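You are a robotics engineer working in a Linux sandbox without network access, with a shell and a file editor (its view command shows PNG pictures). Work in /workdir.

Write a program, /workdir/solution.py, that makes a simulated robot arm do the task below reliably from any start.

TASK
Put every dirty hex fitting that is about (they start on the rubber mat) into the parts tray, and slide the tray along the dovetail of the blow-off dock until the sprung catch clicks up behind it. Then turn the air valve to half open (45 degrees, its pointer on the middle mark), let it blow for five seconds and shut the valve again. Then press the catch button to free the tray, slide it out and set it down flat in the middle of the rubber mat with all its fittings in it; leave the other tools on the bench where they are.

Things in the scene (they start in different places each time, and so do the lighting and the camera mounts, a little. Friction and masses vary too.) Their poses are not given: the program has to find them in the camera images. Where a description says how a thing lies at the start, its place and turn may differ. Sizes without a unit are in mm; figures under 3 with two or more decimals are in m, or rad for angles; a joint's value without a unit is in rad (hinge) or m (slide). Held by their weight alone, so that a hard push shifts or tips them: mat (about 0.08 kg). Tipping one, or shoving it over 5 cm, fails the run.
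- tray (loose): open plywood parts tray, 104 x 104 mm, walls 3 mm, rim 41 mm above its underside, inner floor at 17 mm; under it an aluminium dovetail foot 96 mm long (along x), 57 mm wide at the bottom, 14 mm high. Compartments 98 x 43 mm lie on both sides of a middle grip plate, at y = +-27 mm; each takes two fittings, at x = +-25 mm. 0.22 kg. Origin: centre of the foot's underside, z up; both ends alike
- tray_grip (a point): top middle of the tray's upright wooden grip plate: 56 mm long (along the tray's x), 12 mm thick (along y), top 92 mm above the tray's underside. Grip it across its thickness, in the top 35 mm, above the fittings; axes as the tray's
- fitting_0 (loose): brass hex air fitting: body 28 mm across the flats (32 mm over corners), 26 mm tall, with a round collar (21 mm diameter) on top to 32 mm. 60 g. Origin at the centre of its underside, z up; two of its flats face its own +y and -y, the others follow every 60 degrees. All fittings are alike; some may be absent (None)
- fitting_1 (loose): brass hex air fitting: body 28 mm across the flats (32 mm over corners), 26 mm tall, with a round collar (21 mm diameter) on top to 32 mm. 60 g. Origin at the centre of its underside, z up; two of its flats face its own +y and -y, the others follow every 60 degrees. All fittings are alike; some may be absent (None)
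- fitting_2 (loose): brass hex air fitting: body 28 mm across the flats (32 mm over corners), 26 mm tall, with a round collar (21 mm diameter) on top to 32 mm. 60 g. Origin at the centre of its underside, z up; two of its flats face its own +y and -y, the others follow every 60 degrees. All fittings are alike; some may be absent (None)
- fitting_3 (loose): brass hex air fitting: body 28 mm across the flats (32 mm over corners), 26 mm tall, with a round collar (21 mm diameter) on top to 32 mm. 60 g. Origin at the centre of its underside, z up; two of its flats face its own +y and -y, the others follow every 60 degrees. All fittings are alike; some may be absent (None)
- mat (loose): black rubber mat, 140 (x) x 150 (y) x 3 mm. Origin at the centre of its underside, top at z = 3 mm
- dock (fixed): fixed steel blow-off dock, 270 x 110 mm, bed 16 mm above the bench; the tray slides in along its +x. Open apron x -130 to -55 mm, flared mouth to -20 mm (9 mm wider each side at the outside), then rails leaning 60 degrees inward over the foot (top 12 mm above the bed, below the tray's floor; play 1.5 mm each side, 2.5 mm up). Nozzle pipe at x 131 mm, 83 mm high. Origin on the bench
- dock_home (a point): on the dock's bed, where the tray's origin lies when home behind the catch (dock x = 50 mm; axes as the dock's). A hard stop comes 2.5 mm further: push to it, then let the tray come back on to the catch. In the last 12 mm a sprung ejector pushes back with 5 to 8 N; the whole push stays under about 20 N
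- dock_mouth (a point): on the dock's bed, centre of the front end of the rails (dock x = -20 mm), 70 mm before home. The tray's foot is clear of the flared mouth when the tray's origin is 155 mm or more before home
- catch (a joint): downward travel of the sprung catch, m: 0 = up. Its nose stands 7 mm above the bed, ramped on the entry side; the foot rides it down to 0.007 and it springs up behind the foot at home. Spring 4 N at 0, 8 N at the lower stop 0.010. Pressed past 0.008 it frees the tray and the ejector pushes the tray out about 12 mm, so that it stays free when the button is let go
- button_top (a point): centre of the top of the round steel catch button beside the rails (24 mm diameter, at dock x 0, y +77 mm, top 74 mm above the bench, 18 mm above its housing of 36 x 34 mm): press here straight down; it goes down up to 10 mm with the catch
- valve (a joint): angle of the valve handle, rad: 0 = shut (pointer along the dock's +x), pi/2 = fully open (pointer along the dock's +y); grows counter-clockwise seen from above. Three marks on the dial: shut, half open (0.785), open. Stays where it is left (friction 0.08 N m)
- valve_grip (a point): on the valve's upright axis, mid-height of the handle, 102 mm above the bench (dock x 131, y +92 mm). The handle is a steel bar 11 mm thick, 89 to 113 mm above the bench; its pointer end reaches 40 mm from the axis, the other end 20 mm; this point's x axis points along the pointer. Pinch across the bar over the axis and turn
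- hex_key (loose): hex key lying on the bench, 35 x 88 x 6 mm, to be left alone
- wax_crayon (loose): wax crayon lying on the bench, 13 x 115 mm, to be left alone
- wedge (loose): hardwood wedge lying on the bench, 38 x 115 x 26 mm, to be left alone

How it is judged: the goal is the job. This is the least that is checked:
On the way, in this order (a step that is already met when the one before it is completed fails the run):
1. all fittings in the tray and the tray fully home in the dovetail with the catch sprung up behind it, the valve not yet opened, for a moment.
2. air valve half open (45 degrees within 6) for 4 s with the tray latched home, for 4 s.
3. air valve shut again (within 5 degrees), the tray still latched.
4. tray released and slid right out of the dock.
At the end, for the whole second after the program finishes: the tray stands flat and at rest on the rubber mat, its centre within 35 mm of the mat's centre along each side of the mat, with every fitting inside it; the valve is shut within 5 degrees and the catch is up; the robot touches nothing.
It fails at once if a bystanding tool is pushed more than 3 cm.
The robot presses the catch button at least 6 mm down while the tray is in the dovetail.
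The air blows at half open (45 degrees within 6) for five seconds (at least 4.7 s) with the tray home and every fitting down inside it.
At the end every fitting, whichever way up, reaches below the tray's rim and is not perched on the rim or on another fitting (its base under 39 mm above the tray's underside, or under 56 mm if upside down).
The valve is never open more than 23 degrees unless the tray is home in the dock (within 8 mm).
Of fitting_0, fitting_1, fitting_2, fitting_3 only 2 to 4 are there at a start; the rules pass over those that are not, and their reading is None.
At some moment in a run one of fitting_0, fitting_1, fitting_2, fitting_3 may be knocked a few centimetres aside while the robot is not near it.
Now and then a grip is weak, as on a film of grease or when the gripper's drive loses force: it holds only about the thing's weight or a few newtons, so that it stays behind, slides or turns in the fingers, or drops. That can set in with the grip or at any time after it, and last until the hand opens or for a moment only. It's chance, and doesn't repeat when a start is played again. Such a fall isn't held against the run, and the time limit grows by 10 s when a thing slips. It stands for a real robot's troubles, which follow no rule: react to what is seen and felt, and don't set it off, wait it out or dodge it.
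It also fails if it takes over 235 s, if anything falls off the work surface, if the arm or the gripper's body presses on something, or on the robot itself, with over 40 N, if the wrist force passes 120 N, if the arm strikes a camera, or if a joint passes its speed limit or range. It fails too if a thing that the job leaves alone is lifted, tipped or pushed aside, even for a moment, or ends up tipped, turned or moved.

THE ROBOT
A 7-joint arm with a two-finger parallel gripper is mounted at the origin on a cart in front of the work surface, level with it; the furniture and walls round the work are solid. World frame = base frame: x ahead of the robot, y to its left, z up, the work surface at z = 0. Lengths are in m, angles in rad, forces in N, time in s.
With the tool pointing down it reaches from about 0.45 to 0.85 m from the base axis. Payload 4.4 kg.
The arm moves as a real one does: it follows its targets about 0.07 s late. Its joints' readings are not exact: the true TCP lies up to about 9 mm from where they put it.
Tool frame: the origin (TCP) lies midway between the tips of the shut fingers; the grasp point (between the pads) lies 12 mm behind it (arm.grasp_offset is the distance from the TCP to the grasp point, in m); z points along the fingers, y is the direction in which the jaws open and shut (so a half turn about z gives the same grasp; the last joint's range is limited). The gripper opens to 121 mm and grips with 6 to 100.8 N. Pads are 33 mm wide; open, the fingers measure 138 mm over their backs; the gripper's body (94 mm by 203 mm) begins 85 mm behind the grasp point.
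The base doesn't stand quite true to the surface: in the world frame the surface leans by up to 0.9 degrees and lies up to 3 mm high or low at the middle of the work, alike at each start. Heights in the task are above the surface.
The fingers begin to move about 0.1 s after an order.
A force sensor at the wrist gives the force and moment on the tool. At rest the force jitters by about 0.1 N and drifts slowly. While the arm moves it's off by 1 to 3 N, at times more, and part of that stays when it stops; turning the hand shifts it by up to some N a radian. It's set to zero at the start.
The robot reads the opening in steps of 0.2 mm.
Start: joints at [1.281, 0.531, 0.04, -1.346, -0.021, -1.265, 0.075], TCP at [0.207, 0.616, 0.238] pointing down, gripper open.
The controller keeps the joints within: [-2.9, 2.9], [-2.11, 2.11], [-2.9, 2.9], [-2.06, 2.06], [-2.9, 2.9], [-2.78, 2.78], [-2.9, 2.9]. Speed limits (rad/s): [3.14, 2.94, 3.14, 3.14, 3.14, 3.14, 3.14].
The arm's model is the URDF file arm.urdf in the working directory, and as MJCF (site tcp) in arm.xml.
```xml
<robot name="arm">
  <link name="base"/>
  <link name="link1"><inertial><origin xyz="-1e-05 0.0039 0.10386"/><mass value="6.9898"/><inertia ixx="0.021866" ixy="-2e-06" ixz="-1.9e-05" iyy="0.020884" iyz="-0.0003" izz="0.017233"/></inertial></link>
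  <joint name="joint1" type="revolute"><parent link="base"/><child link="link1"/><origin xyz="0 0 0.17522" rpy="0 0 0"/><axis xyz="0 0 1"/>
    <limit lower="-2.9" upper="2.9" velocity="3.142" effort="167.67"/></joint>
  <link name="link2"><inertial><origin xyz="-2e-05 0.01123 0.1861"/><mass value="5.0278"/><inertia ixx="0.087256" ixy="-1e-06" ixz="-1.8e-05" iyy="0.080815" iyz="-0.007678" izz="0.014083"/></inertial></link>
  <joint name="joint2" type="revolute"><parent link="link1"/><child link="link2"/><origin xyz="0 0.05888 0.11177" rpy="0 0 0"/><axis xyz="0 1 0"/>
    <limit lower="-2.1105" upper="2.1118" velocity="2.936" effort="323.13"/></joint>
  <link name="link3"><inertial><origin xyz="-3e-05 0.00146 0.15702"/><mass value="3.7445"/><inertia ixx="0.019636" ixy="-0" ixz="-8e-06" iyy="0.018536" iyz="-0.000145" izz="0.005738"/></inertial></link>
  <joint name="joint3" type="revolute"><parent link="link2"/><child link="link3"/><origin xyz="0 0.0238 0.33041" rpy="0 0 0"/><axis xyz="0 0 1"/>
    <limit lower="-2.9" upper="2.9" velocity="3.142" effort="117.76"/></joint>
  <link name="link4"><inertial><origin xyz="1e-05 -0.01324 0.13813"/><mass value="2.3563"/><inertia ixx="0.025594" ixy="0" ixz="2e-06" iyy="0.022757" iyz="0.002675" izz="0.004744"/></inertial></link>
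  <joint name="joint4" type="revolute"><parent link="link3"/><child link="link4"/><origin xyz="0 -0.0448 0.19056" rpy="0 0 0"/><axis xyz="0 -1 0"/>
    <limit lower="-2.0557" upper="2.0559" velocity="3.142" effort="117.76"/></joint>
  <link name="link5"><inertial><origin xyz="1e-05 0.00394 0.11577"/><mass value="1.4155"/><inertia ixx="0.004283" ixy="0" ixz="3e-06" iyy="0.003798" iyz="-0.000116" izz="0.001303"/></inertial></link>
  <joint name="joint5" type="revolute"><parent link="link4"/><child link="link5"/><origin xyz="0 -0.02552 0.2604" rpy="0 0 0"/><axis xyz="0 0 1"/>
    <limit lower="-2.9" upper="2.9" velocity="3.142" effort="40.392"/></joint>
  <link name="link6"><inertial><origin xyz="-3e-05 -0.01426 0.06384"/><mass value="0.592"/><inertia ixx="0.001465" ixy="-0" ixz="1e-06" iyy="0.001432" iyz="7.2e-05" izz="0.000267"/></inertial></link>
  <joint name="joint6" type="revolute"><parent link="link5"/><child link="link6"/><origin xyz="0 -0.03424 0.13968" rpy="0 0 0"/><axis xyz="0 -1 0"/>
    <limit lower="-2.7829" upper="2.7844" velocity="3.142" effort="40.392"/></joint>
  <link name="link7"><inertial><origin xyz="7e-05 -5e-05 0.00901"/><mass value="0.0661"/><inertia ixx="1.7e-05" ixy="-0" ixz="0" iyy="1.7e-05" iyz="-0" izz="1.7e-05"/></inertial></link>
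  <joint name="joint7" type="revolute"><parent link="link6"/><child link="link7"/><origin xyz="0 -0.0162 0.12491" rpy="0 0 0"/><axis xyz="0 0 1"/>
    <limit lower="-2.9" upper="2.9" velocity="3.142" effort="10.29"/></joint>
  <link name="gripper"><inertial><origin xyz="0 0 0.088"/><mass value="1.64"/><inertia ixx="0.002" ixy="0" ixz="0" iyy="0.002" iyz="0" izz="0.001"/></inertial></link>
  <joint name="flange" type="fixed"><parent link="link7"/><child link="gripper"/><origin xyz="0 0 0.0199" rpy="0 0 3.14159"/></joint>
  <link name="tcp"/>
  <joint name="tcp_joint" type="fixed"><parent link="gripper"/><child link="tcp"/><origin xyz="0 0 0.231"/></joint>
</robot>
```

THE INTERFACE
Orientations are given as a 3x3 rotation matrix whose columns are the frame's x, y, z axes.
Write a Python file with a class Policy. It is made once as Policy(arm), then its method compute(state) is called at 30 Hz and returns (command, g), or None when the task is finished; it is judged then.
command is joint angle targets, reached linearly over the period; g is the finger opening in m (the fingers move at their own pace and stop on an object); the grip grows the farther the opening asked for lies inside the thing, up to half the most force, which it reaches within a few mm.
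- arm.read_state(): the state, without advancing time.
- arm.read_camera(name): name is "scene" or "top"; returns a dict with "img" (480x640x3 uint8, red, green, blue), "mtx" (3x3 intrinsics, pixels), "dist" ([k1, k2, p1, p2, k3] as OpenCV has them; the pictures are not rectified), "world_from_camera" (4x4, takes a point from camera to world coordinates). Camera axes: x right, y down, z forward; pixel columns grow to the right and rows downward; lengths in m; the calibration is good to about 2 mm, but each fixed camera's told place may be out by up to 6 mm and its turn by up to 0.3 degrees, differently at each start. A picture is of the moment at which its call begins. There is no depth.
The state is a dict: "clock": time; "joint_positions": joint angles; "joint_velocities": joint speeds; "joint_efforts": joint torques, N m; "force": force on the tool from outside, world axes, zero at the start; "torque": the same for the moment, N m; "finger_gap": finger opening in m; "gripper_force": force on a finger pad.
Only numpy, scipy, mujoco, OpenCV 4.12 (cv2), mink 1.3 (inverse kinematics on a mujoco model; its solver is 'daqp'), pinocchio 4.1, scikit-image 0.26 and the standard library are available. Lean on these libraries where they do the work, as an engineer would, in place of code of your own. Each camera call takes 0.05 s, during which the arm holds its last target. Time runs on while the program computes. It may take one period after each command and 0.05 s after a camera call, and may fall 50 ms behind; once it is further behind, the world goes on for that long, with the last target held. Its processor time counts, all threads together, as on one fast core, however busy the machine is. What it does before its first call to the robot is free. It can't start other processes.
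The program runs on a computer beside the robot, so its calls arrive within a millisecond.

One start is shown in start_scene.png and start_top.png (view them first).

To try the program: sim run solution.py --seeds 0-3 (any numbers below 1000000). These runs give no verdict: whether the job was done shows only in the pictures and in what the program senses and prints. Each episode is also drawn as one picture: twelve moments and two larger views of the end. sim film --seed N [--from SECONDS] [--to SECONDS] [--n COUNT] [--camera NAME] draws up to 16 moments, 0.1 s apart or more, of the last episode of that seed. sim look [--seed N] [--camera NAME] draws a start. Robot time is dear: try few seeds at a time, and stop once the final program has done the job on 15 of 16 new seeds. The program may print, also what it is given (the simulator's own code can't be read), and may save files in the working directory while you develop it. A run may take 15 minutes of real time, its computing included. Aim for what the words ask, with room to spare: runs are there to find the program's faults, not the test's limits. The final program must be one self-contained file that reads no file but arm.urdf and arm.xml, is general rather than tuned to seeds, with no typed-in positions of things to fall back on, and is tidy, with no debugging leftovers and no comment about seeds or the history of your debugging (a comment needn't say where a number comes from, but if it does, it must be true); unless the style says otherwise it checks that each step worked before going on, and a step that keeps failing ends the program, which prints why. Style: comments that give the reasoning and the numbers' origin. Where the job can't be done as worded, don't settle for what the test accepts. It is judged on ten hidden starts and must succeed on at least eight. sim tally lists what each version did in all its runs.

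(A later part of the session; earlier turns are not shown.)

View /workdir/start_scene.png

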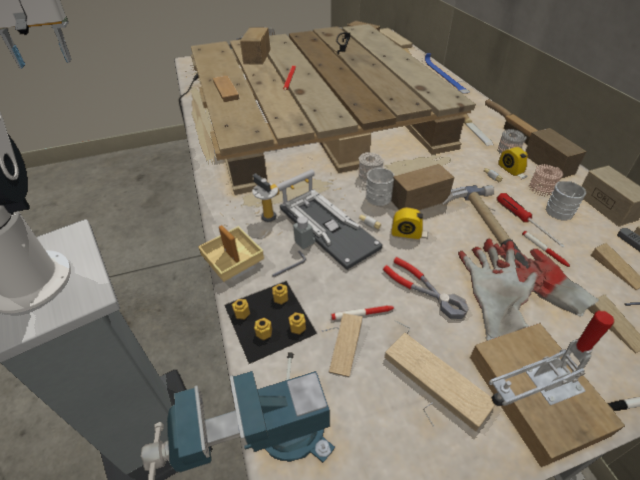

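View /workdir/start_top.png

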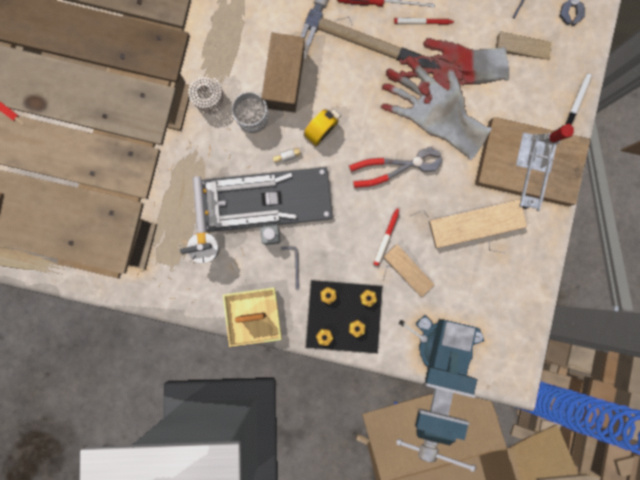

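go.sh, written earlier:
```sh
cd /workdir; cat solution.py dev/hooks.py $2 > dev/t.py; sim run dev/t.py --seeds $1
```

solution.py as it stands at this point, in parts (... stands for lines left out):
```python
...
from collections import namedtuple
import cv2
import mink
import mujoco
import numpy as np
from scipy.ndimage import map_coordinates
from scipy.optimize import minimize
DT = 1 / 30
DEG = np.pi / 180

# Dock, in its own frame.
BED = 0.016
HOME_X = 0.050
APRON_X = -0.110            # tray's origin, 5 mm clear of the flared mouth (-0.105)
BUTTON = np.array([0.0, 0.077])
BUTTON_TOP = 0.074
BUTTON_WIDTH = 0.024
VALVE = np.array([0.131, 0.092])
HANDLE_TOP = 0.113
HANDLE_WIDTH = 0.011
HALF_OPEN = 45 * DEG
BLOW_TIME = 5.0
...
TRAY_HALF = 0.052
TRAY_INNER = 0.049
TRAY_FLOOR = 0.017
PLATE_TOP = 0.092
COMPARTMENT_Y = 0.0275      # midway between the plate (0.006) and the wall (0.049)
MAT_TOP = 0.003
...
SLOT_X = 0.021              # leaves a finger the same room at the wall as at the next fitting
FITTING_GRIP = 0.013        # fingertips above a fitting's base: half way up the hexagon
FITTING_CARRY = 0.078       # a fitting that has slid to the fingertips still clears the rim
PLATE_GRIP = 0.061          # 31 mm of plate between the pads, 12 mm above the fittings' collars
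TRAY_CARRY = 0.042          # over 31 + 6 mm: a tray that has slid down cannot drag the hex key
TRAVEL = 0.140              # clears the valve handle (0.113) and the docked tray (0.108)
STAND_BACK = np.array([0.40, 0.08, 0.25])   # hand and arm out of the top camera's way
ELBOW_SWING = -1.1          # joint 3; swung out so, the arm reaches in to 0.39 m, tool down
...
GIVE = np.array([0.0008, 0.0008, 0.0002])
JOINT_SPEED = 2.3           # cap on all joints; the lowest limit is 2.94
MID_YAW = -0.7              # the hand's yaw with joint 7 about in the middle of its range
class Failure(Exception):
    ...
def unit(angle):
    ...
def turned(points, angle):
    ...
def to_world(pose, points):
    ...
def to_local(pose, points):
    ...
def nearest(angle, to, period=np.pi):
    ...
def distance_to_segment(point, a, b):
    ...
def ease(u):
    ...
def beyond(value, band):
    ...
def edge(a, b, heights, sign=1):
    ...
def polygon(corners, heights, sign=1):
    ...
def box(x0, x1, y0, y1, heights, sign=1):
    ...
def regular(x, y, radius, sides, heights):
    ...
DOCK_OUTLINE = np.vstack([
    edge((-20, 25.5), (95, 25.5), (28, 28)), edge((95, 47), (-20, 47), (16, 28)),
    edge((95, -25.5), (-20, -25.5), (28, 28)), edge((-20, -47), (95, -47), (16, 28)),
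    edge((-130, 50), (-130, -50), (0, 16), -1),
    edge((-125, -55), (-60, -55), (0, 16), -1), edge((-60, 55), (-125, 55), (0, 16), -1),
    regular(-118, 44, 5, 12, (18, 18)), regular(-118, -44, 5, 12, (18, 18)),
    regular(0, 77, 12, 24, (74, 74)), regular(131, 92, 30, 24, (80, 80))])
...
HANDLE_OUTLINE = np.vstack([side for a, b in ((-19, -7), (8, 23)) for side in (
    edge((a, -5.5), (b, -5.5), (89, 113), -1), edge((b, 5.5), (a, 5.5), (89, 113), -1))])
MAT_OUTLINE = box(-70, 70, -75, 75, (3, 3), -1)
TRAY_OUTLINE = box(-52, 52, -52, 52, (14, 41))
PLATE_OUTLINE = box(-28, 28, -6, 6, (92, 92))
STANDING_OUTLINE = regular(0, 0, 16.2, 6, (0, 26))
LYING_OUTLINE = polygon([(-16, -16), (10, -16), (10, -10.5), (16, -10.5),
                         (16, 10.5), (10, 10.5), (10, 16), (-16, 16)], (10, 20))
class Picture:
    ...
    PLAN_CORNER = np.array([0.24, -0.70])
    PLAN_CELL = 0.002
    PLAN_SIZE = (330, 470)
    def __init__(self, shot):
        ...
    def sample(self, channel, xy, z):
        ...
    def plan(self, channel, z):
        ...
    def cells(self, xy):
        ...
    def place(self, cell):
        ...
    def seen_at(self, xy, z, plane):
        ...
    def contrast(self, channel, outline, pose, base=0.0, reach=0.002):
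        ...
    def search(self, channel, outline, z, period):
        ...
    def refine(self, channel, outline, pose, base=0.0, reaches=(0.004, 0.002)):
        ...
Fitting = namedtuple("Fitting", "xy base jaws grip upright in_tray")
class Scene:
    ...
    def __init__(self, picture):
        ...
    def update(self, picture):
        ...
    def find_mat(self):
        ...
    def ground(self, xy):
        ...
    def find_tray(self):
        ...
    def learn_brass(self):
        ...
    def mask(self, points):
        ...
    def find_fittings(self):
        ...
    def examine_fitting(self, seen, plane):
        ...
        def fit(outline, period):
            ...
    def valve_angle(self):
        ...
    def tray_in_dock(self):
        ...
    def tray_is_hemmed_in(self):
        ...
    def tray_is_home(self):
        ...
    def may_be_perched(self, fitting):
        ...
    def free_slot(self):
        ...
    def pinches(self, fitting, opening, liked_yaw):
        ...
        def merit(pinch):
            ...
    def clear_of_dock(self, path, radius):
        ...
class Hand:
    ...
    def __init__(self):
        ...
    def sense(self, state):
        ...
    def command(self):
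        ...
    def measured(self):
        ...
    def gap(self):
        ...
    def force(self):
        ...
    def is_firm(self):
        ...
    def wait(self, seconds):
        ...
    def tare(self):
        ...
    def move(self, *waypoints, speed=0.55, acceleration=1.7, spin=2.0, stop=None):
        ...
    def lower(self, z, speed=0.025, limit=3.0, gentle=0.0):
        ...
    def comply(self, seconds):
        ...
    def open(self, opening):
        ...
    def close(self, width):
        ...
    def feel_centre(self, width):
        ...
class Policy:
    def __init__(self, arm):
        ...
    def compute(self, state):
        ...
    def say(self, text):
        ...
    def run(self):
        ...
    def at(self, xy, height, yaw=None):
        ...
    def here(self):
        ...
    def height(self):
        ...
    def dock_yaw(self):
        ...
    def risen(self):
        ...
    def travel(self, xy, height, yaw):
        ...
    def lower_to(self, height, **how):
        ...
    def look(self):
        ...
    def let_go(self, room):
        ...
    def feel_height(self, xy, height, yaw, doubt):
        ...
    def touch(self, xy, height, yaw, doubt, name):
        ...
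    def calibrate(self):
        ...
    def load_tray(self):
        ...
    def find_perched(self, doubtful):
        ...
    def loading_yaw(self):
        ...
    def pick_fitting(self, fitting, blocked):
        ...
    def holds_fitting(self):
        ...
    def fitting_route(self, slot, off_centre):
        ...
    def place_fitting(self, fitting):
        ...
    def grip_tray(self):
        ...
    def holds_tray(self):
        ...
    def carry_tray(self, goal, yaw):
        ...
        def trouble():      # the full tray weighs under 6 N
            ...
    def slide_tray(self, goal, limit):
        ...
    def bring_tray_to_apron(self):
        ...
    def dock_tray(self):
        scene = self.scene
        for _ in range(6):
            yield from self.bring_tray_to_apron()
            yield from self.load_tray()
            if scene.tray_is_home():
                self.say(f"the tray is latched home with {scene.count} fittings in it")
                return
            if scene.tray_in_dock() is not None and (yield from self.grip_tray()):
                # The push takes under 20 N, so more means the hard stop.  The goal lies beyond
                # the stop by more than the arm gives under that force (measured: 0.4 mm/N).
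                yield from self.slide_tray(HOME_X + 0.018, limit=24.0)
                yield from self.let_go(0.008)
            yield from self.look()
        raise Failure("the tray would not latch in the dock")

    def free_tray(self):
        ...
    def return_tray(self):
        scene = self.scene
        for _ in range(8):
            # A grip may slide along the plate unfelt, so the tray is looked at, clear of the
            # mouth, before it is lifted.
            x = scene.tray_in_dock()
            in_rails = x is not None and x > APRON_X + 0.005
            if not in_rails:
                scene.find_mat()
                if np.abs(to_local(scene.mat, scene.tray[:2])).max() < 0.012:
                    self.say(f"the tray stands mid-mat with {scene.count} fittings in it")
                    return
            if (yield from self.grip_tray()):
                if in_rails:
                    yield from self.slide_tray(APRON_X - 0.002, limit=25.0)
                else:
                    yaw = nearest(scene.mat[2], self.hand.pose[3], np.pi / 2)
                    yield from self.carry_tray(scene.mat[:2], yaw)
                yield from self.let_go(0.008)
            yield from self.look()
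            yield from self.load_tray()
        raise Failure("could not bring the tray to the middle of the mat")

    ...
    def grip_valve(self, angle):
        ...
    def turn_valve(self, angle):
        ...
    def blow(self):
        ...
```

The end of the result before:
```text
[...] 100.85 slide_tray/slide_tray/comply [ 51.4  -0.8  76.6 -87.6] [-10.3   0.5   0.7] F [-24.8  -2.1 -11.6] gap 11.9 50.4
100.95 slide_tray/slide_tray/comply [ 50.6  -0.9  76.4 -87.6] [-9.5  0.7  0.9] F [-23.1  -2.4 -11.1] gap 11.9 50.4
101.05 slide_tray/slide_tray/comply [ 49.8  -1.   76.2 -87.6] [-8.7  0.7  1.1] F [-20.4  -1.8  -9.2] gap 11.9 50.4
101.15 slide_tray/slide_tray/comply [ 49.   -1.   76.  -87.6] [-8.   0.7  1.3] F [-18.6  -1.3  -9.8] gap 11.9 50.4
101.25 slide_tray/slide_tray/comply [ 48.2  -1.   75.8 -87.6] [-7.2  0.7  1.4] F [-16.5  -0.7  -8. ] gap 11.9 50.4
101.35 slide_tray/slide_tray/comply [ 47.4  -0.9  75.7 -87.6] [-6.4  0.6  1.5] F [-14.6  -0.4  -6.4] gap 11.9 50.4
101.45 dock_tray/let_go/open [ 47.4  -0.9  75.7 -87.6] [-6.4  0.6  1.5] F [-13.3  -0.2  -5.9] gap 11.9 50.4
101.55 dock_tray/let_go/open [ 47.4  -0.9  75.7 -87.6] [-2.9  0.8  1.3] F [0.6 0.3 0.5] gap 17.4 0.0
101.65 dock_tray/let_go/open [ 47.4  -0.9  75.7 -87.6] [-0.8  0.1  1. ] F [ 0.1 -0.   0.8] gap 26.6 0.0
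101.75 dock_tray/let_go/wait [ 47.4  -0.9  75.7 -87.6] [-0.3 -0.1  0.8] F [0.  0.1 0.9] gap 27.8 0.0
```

```bash
cd /workdir; python3 - <<'E'
s=open('solution.py').read()
def rep(a,b):
    global s
    assert s.count(a)==1,(s.count(a),a); s=s.replace(a,b)
rep('''BUTTON = np''','''OFF_CATCH_X = -0.080        # tray's origin, its foot 10 mm short of the catch (measured: -0.022)
BUTTON = np''')
rep('''            if scene.tray_in_dock() is not None and (yield from self.grip_tray()):
                # The push takes under 20 N, so more means the hard stop.  The goal lies beyond
                # the stop by more than the arm gives under that force (measured: 0.4 mm/N).
                yield from self.slide_tray(HOME_X + 0.018, limit=24.0)
                yield from self.let_go(0.008)
''','''            x = scene.tray_in_dock()
            if x is not None and (yield from self.grip_tray()):
                if x > OFF_CATCH_X + 0.010:
                    # Left on the catch, the tray is tipped up into the rails and wedges if pushed
                    # on.  So it is drawn back and allowed to settle flat first.
                    self.say("the tray stopped short of home; drawing it back")
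                    yield from self.slide_tray(OFF_CATCH_X, limit=25.0)
                    yield from self.hand.open(0.024)
                    yield from self.hand.close(0.012)
                # The push takes under 20 N, so more means the hard stop.  The goal lies beyond
                # the stop by more than the arm gives under that force (measured: 0.5 mm/N).
                yield from self.slide_tray(HOME_X + 0.020, limit=24.0)
                yield from self.let_go(0.008)
''')
open('solution.py','w').write(s)
E
sed -i 's/s.n>=2/s.n>=3/' dev/short.py; cat >> dev/short.py <<'E'
    def load_tray(s):
        if s.scene.count==2 : return
        yield from super().load_tray()
E
(bash dev/go.sh 100 dev/short.py; bash dev/go.sh 103 dev/short.py) | cut -c1-110 | grep -v "let go"
```

```text
seed 100: ran (118.49 s, 1.62 s of it while the program computed)
  peaks (forces smoothed over 0.04 s; joint_speed as a share of its limit): {'wrist_N': 17.37, 'joint_speed': 
  printed:
       0.0 s  4 fittings on the mat
      19.4 s  camera offset [ 7.4 10.4] mm
      20.7 s    look: mat [-48. 197.] tray in dock frame [ 48.6 239.5] yaw -12.5  fittings [([-213.8, -130.4],
      31.6 s    look: mat [-48. 197.] tray in dock frame [ 48.5 239.5] yaw -12.5  fittings [([-213.6, -130.6],
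      36.0 s  no firm hold of the fitting
      38.8 s    look: mat [-48. 197.] tray in dock frame [ 48.5 239.5] yaw -12.5  fittings [([-213.5, -130.9],
      49.8 s    look: mat [-48. 197.] tray in dock frame [ 48.5 239.5] yaw -12.5  fittings [([-213.7, -130.5],
      61.4 s    look: mat [-48. 197.] tray in dock frame [ 48.5 239.5] yaw -12.5  fittings [([-213.6, -131.0],
      73.1 s    look: mat [-48. 197.] tray in dock frame [ 48.5 239.5] yaw -12.5  fittings [([-22.5, 26.9], 'U
      89.6 s    look: mat [197.  48.] tray in dock frame [-108.9   -0.4] yaw 0.0  fittings [([-23.1, 26.7], 'U
     102.1 s    look: mat [192. 195.] tray in dock frame [38.1 -0.6] yaw 0.1  fittings [([-22.2, 25.6], 'U'), 
     106.6 s  the tray stopped short of home; drawing it back
     114.4 s  the grip on the tray gave way
     116.9 s    look: mat [193. 161.] tray in dock frame [ 3.7 -0.9] yaw 0.3  fittings [([-24.0, -32.4], 'U'),
     116.9 s  stopped: test over
    log 0.434-0.285 bench [ 0.0088 -0.0178 -0.0075]
seed 100 drawn, picture: /workdir/pics/film_43_100.png
1 run
seed 103: ran (64.48 s, 0.97 s of it while the program computed)
  peaks (forces smoothed over 0.04 s; joint_speed as a share of its limit): {'wrist_N': 24.46, 'joint_speed': 
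  printed:
       0.0 s  2 fittings on the mat
      15.7 s  camera offset [ 4. -8.] mm
      17.0 s    look: mat [ 47. 207.] tray in dock frame [-13.4 201.2] yaw -15.6  fittings [([-231.3, -59.7], 
      32.5 s    look: mat [244. 103.] tray in dock frame [-108.9    0. ] yaw -0.2  fittings [([-115.3, 263.5],
      45.0 s    look: mat [251. 249.] tray in dock frame [37.2 -0.4] yaw -0.1  fittings [([-261.1, 264.4], 'U'
      49.4 s  the tray stopped short of home; drawing it back
      62.9 s    look: mat [251. 262.] tray in dock frame [49.5 -0.2] yaw -0.1  fittings [([-271.1, 264.7], 'U'
      62.9 s  stopped: test over
    log 0.451-0.301 bench [ 0.0093 -0.0172 -0.0078]
seed 103 drawn, picture: /workdir/pics/film_44_103.png
1 run
```

```bash
cd /workdir; sim run solution.py --seeds 200-207 | grep -v "let go 0 mm"
```

```text
seed 200: ran (117.85 s, 2.05 s of it while the program computed)
  peaks (forces smoothed over 0.04 s; joint_speed as a share of its limit): {'wrist_N': 24.78, 'joint_speed': 0.63}
  printed:
       0.0 s  2 fittings on the mat
      15.6 s  camera offset [7.8 6.6] mm
      71.1 s  the tray is latched home with 2 fittings in it
      77.0 s  valve half open
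      85.8 s  valve shut, seen at -0.5 degrees
      91.7 s  button pressed 11 mm; the tray is free
     116.3 s  the tray stands mid-mat with 2 fittings in it
     116.3 s  done
seed 201: ran (119.55 s, 2.15 s of it while the program computed)
  peaks (forces smoothed over 0.04 s; joint_speed as a share of its limit): {'wrist_N': 24.78, 'joint_speed': 0.74}
  printed:
       0.0 s  2 fittings on the mat
      16.1 s  camera offset [ 4.3 -0.8] mm
      72.3 s  the tray is latched home with 2 fittings in it
      78.2 s  valve half open
      87.1 s  valve shut, seen at 0.0 degrees
      93.1 s  button pressed 10 mm; the tray is free
     118.0 s  the tray stands mid-mat with 2 fittings in it
     118.0 s  done
seed 202: ran (115.61 s, 1.91 s of it while the program computed)
  peaks (forces smoothed over 0.04 s; joint_speed as a share of its limit): {'wrist_N': 25.15, 'joint_speed': 0.64}
  printed:
       0.0 s  2 fittings on the mat
      16.1 s  camera offset [0.4 3.1] mm
      70.1 s  the tray is latched home with 2 fittings in it
      76.0 s  valve half open
      84.8 s  valve shut, seen at 1.0 degrees
      90.6 s  button pressed 10 mm; the tray is free
     114.0 s  the tray stands mid-mat with 2 fittings in it
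     114.0 s  done
seed 203: ran (132.07 s, 2.29 s of it while the program computed)
  peaks (forces smoothed over 0.04 s; joint_speed as a share of its limit): {'wrist_N': 24.58, 'joint_speed': 0.74}
  printed:
       0.0 s  3 fittings on the mat
      15.9 s  camera offset [ 6.3 -5.3] mm
      85.3 s  the tray is latched home with 3 fittings in it
      91.2 s  valve half open
     100.0 s  valve shut, seen at 1.0 degrees
     106.0 s  button pressed 10 mm; the tray is free
     130.5 s  the tray stands mid-mat with 3 fittings in it
     130.5 s  done
seed 204: ran (139.61 s, 2.41 s of it while the program computed)
  peaks (forces smoothed over 0.04 s; joint_speed as a share of its limit): {'wrist_N': 24.35, 'joint_speed': 0.64}
  printed:
       0.0 s  4 fittings on the mat
      16.1 s  camera offset [0.1 5.5] mm
      93.3 s  the tray is latched home with 4 fittings in it
      99.2 s  valve half open
     108.0 s  valve shut, seen at 0.0 degrees
     113.9 s  button pressed 10 mm; the tray is free
     138.1 s  the tray stands mid-mat with 4 fittings in it
     138.1 s  done
seed 205: ran (124.26 s, 2.08 s of it while the program computed)
  peaks (forces smoothed over 0.04 s; joint_speed as a share of its limit): {'wrist_N': 24.51, 'joint_speed': 0.71}
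  printed:
       0.0 s  2 fittings on the mat
      16.1 s  camera offset [5.1 1.7] mm
      70.3 s  the tray is latched home with 2 fittings in it
      76.2 s  valve half open
      85.0 s  valve shut, seen at 0.5 degrees
      91.0 s  button pressed 10 mm; the tray is free
     107.5 s  no firm hold of the tray's grip plate
     122.7 s  the tray stands mid-mat with 2 fittings in it
     122.7 s  done
seed 206: ran (117.44 s, 1.74 s of it while the program computed)
  peaks (forces smoothed over 0.04 s; joint_speed as a share of its limit): {'wrist_N': 25.38, 'joint_speed': 0.63}
  printed:
       0.0 s  2 fittings on the mat
      15.7 s  camera offset [7.  3.6] mm
      70.8 s  the tray is latched home with 2 fittings in it
      76.6 s  valve half open
      85.5 s  valve shut, seen at -0.5 degrees
      91.6 s  button pressed 11 mm; the tray is free
     115.9 s  the tray stands mid-mat with 2 fittings in it
     115.9 s  done
seed 207: ran (117.44 s, 2.24 s of it while the program computed)
  peaks (forces smoothed over 0.04 s; joint_speed as a share of its limit): {'wrist_N': 24.61, 'joint_speed': 0.74}
  printed:
       0.0 s  2 fittings on the mat
      15.9 s  camera offset [9.5 3.9] mm
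      71.5 s  the tray is latched home with 2 fittings in it
      77.5 s  valve half open
      86.3 s  valve shut, seen at 1.5 degrees
      92.2 s  button pressed 11 mm; the tray is free
     115.9 s  the tray stands mid-mat with 2 fittings in it
     115.9 s  done
seed 200 drawn, picture: /workdir/pics/film_52_200.png
seed 201 drawn, picture: /workdir/pics/film_52_201.png
seed 202 drawn, picture: /workdir/pics/film_52_202.png
seed 203 drawn, picture: /workdir/pics/film_52_203.png
seed 204 drawn, picture: /workdir/pics/film_52_204.png
seed 205 drawn, picture: /workdir/pics/film_52_205.png
seed 206 drawn, picture: /workdir/pics/film_52_206.png
seed 207 drawn, picture: /workdir/pics/film_52_207.png
8 run
```

```bash
cd /workdir; sim run solution.py --seeds 208-215 | grep -v "let go 0 mm"; python3 - <<'E'
import cv2,glob,numpy as np
ims=[];st=[]
for s in range(200,216):
    a=cv2.imread(glob.glob('pics/film_*_%d.png'%s)[0])
    e=cv2.resize(a[790:1030,130:430],None,fx=1.6,fy=1.6,interpolation=cv2.INTER_CUBIC); cv2.putText(e,str(s),(5,25),0,.8,(0,0,255),2); ims.append(e)
    # first and last scene frames, for the bystanders
    p=np.hstack([cv2.resize(x[80:180,90:210],None,fx=2,fy=2,interpolation=cv2.INTER_CUBIC) for x in (a[:225,:300],a[450:675,900:])]); cv2.putText(p,str(s),(5,25),0,.8,(0,0,255),2); st.append(p)
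g=lambda l:np.vstack([np.hstack(l[i:i+4]) for i in range(0,16,4)])
cv2.imwrite('pics/o.png',g(ims)); cv2.imwrite('pics/o2.png',g(st))
E
```

View /workdir/pics/o.png

View /workdir/pics/o2.png

```text
seed 208: ran (129.95 s, 2.07 s of it while the program computed)
  peaks (forces smoothed over 0.04 s; joint_speed as a share of its limit): {'wrist_N': 25.12, 'joint_speed': 0.68}
  printed:
       0.0 s  3 fittings on the mat
      16.0 s  camera offset [4.9 2.5] mm
      83.4 s  the tray is latched home with 3 fittings in it
      89.2 s  valve half open
      98.0 s  valve shut, seen at -0.5 degrees
     104.0 s  button pressed 11 mm; the tray is free
     128.4 s  the tray stands mid-mat with 3 fittings in it
     128.4 s  done
seed 209: ran (139.02 s, 2.52 s of it while the program computed)
  peaks (forces smoothed over 0.04 s; joint_speed as a share of its limit): {'wrist_N': 24.57, 'joint_speed': 0.63}
  printed:
       0.0 s  4 fittings on the mat
      15.5 s  camera offset [6.5 7.7] mm
      92.4 s  the tray is latched home with 4 fittings in it
      98.3 s  valve half open
     107.2 s  valve shut, seen at -0.5 degrees
     113.1 s  button pressed 11 mm; the tray is free
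     137.4 s  the tray stands mid-mat with 4 fittings in it
     137.4 s  done
seed 210: ran (127.32 s, 2.2 s of it while the program computed)
  peaks (forces smoothed over 0.04 s; joint_speed as a share of its limit): {'wrist_N': 24.85, 'joint_speed': 0.66}
  printed:
       0.0 s  2 fittings on the mat
      19.7 s  camera offset [ 5.9 12.6] mm
      36.5 s  no firm hold of the fitting
      80.7 s  the tray is latched home with 2 fittings in it
      86.6 s  valve half open
      95.4 s  valve shut, seen at -1.0 degrees
     101.5 s  button pressed 11 mm; the tray is free
     125.8 s  the tray stands mid-mat with 2 fittings in it
     125.8 s  done
seed 211: ran (134.27 s, 2.36 s of it while the program computed)
  peaks (forces smoothed over 0.04 s; joint_speed as a share of its limit): {'wrist_N': 24.69, 'joint_speed': 0.72}
  printed:
       0.0 s  3 fittings on the mat
      16.0 s  camera offset [7.  3.6] mm
      86.7 s  the tray is latched home with 3 fittings in it
      92.7 s  valve half open
     101.6 s  valve shut, seen at 1.0 degrees
     107.9 s  button pressed 11 mm; the tray is free
     132.7 s  the tray stands mid-mat with 3 fittings in it
     132.7 s  done
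seed 212: ran (153.25 s, 2.83 s of it while the program computed)
  peaks (forces smoothed over 0.04 s; joint_speed as a share of its limit): {'wrist_N': 25.04, 'joint_speed': 0.74}
  printed:
       0.0 s  4 fittings on the mat
      16.4 s  camera offset [1.9 2.2] mm
      98.5 s  the tray is latched home with 4 fittings in it
     104.4 s  valve half open
     113.2 s  valve shut, seen at 0.5 degrees
     119.3 s  button pressed 11 mm; the tray is free
     136.2 s  no firm hold of the tray's grip plate
     151.6 s  the tray stands mid-mat with 4 fittings in it
     151.6 s  done
seed 213: ran (116.34 s, 1.97 s of it while the program computed)
  peaks (forces smoothed over 0.04 s; joint_speed as a share of its limit): {'wrist_N': 24.66, 'joint_speed': 0.7}
  printed:
       0.0 s  2 fittings on the mat
      16.1 s  camera offset [ 6.6 -0.2] mm
      70.2 s  the tray is latched home with 2 fittings in it
      76.2 s  valve half open
      85.0 s  valve shut, seen at 1.5 degrees
      90.9 s  button pressed 10 mm; the tray is free
     114.8 s  the tray stands mid-mat with 2 fittings in it
     114.8 s  done
seed 214: ran (147.28 s, 2.6 s of it while the program computed)
  peaks (forces smoothed over 0.04 s; joint_speed as a share of its limit): {'wrist_N': 24.51, 'joint_speed': 0.73}
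  printed:
       0.0 s  4 fittings on the mat
      16.0 s  camera offset [5.9 5.2] mm
      21.8 s  no firm hold of the fitting
     100.5 s  the tray is latched home with 4 fittings in it
     106.4 s  valve half open
     115.3 s  valve shut, seen at -0.5 degrees
     121.3 s  button pressed 11 mm; the tray is free
     145.8 s  the tray stands mid-mat with 4 fittings in it
     145.8 s  done
seed 215: ran (117.73 s, 2.4 s of it while the program computed)
  peaks (forces smoothed over 0.04 s; joint_speed as a share of its limit): {'wrist_N': 25.21, 'joint_speed': 0.69}
  printed:
       0.0 s  2 fittings on the mat
      16.5 s  camera offset [5.5 0.2] mm
      38.1 s  fitting let go 1 mm above the tray's floor
      70.9 s  the tray is latched home with 2 fittings in it
      76.8 s  valve half open
      85.7 s  valve shut, seen at -0.5 degrees
      91.8 s  button pressed 11 mm; the tray is free
     116.1 s  the tray stands mid-mat with 2 fittings in it
     116.1 s  done
seed 208 drawn, picture: /workdir/pics/film_60_208.png
seed 209 drawn, picture: /workdir/pics/film_60_209.png
seed 210 drawn, picture: /workdir/pics/film_60_210.png
seed 211 drawn, picture: /workdir/pics/film_60_211.png
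seed 212 drawn, picture: /workdir/pics/film_60_212.png
seed 213 drawn, picture: /workdir/pics/film_60_213.png
seed 214 drawn, picture: /workdir/pics/film_60_214.png
seed 215 drawn, picture: /workdir/pics/film_60_215.png
8 run
```

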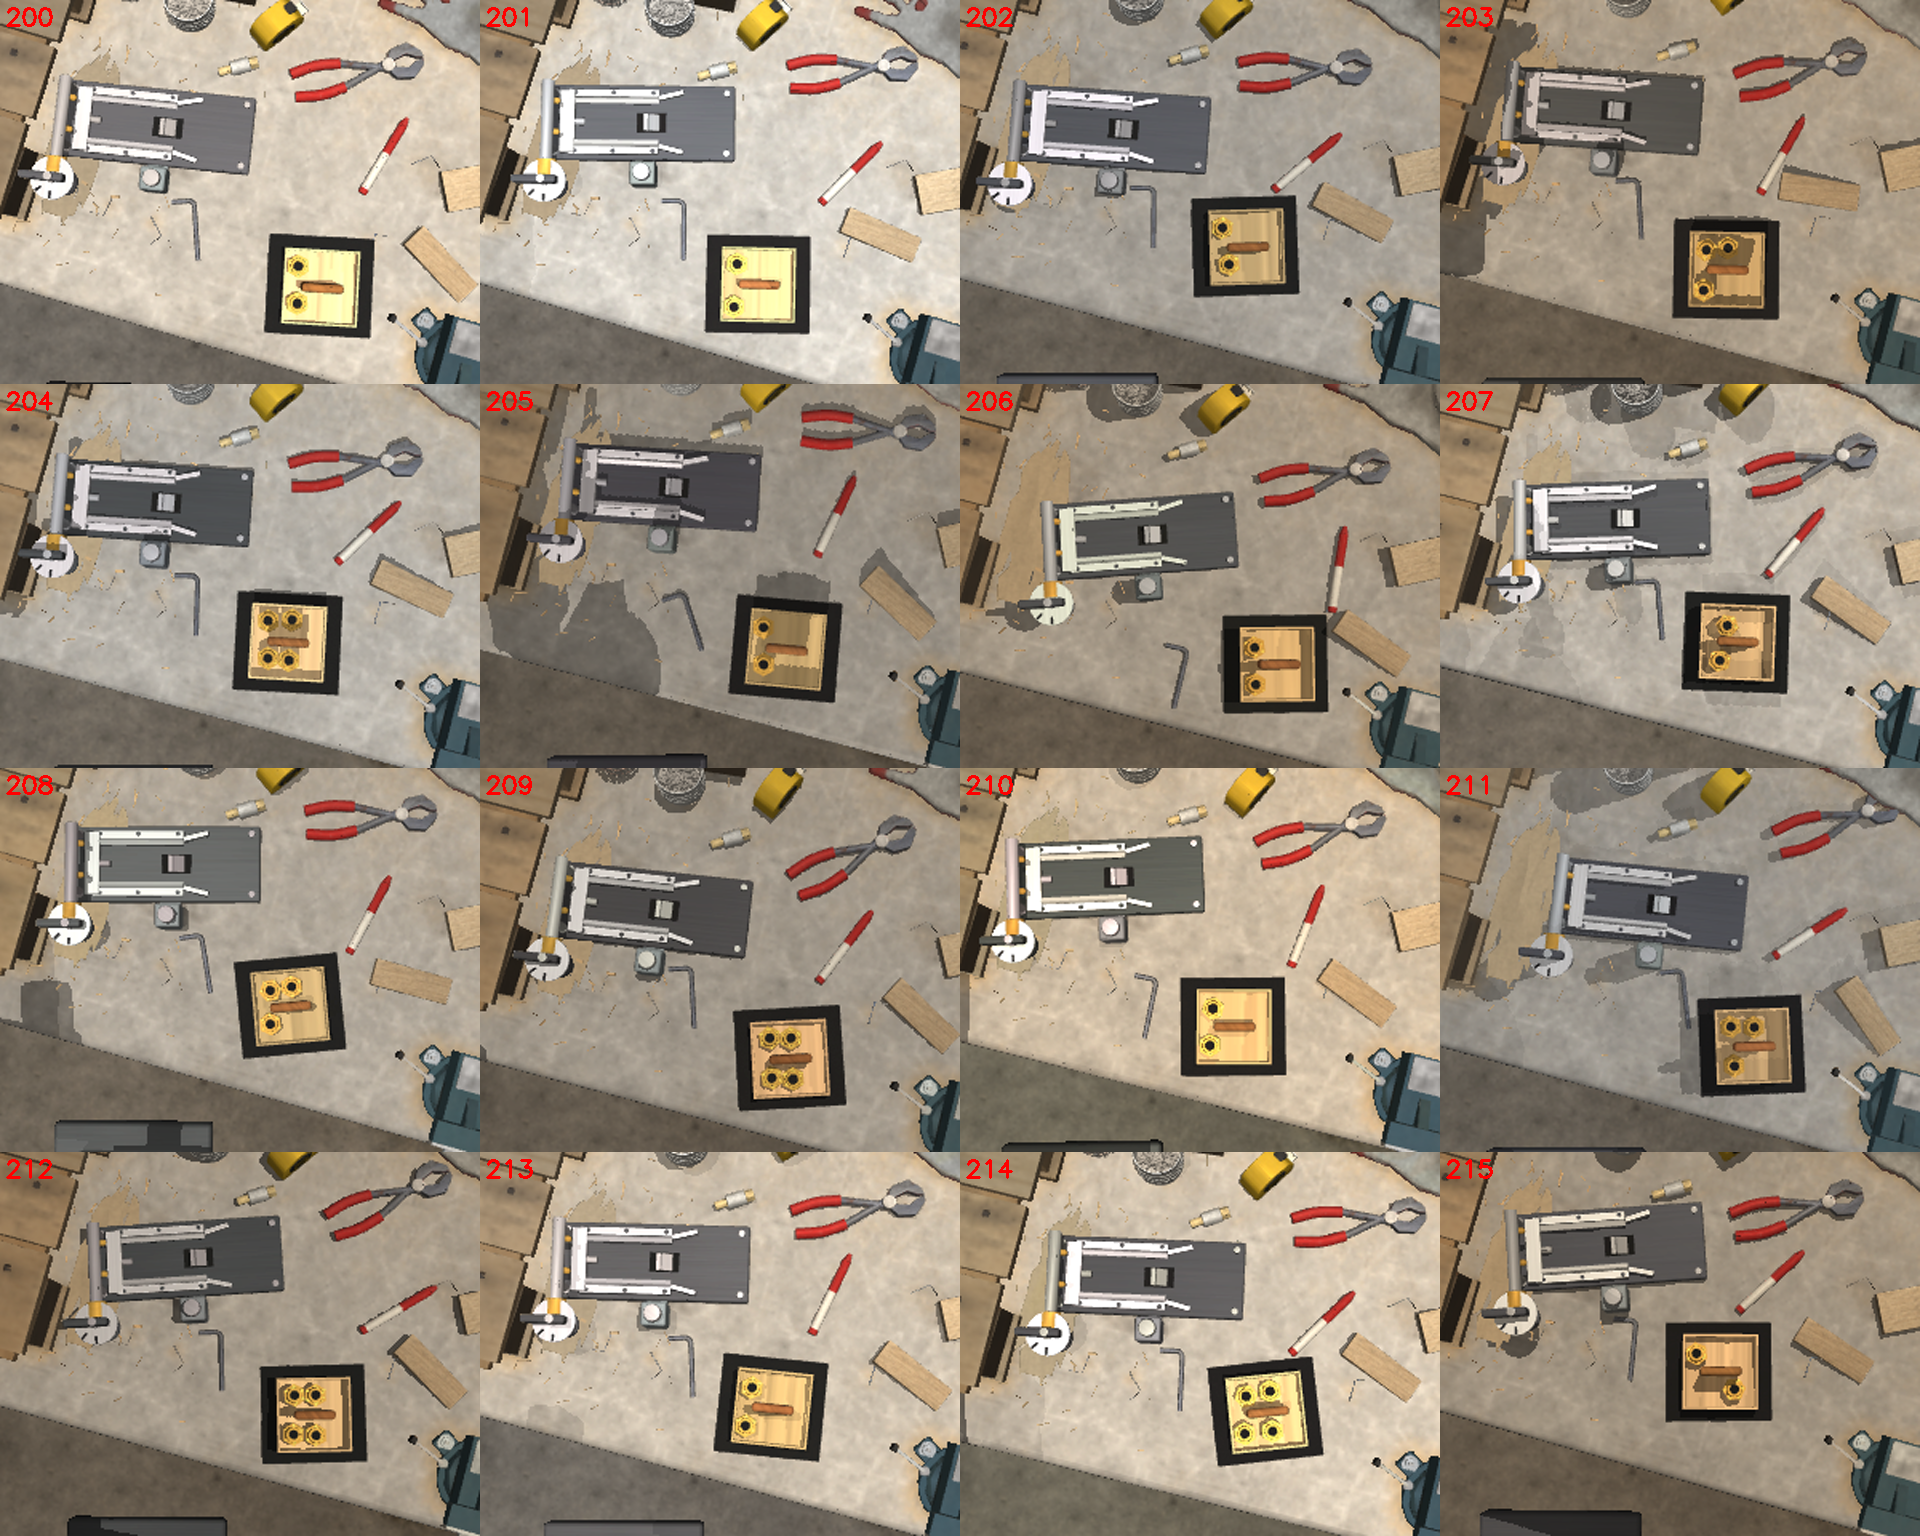

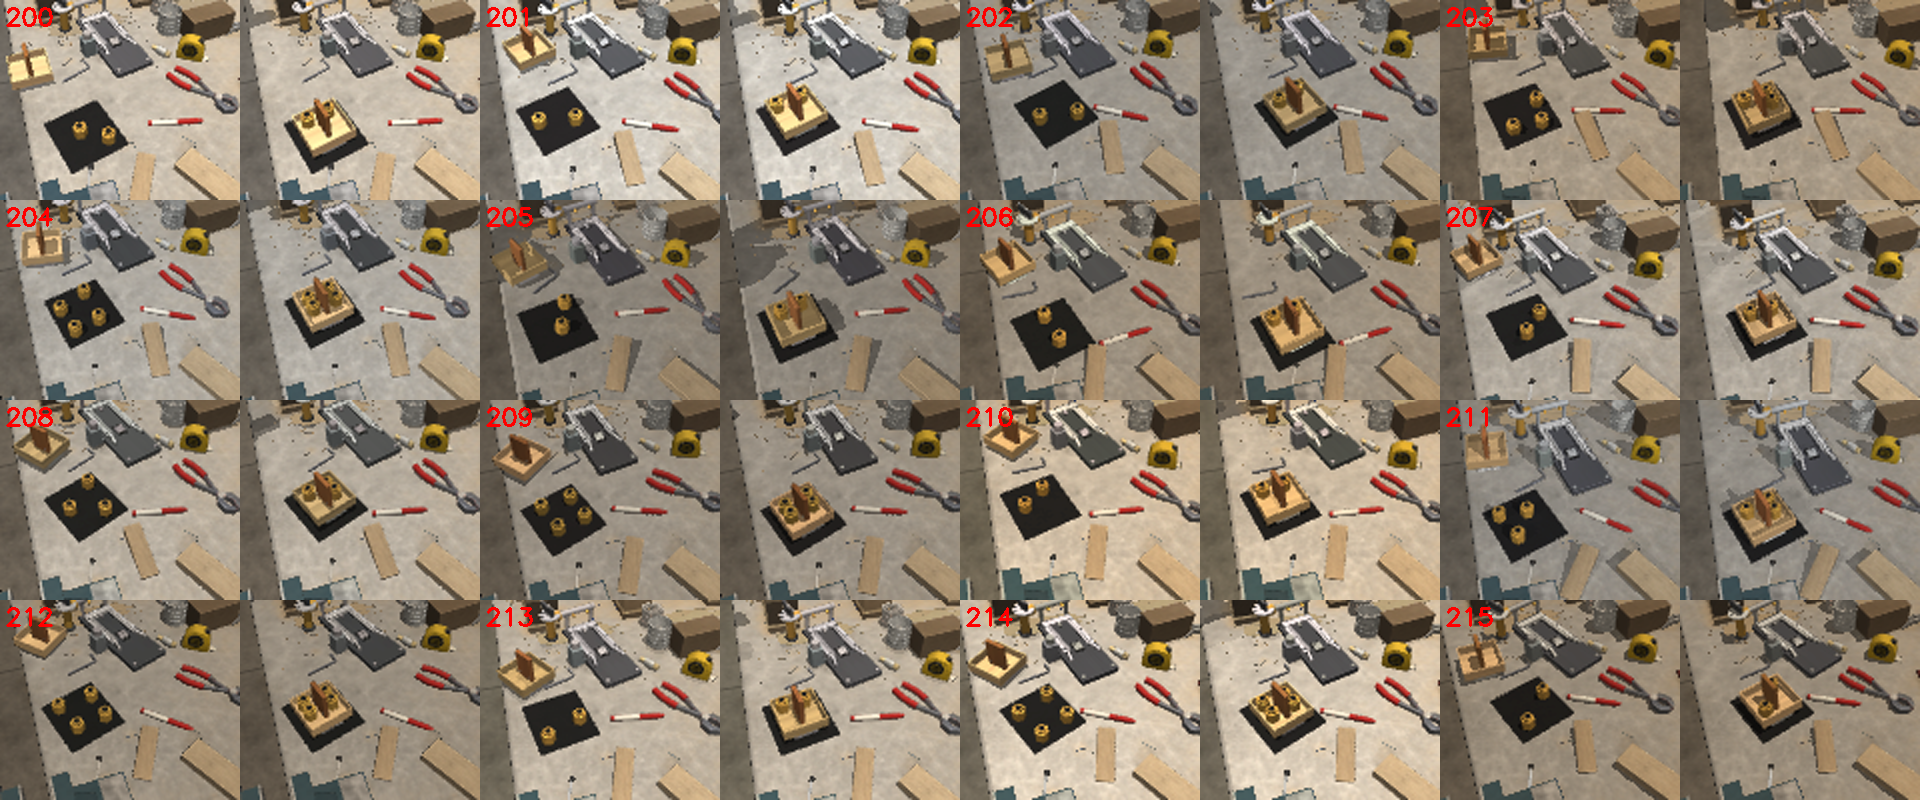

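```bash
cd /workdir; sim tally | tail -30; grep -niE "seed|debug|pickle|TEST|open\(\"" solution.py; grep -n "^import\|^from" solution.py; wc -l solution.py; rm -rf __pycache__
```

```text
versions 1-1: 12 runs
version 2, dev/probe.py: 1 runs, on seeds 0; peak wrist force 19 N, highest fall 0 mm, largest shift of a thing to be left alone 0 mm
version 3, dev/t.py: 1 runs, on seeds 0; peak wrist force 31 N, highest fall 871 mm, largest shift of a thing to be left alone 0 mm
version 4, dev/t.py: 2 runs, on seeds 1-2; peak wrist force 33 N, highest fall 0 mm, largest shift of a thing to be left alone 0 mm
version 5, dev/t.py: 4 runs, on seeds 5-8; peak wrist force 30 N, highest fall 1 mm, largest shift of a thing to be left alone 11 mm
version 6, dev/t.py: 4 runs, on seeds 8-11; peak wrist force 35 N, highest fall 5 mm, largest shift of a thing to be left alone 0 mm
version 7, dev/t.py: 4 runs, on seeds 12-15; peak wrist force 24 N, highest fall 0 mm, largest shift of a thing to be left alone 44 mm
version 8, dev/t.py: 4 runs, on seeds 16-19; peak wrist force 29 N, highest fall 35 mm, largest shift of a thing to be left alone 14 mm
version 9, solution.py: 8 runs, on seeds 100-107; peak wrist force 29 N, highest fall 4 mm, largest shift of a thing to be left alone 2 mm
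version 10, dev/t.py: 1 runs, on seeds 100; peak wrist force 24 N, highest fall 0 mm, largest shift of a thing to be left alone 0 mm
version 11, dev/t.py: 1 runs, on seeds 100; peak wrist force 28 N, highest fall 0 mm, largest shift of a thing to be left alone 0 mm
version 12, dev/t.py: 2 runs, on seeds 100,103; peak wrist force 24 N, highest fall 0 mm, largest shift of a thing to be left alone 2 mm
version 13, solution.py as it stands: 16 runs, on seeds 200-215; peak wrist force 25 N, highest fall 1 mm, largest shift of a thing to be left alone 0 mm
224:        """The pose of greatest contrast near a rough one, and that contrast."""
739:        """Put fittings in until the latest look shows all of them down in the tray."""
11:from collections import namedtuple
13:import cv2
14:import mink
15:import mujoco
16:import numpy as np
17:from scipy.ndimage import map_coordinates
18:from scipy.optimize import minimize
1071 solution.py
```

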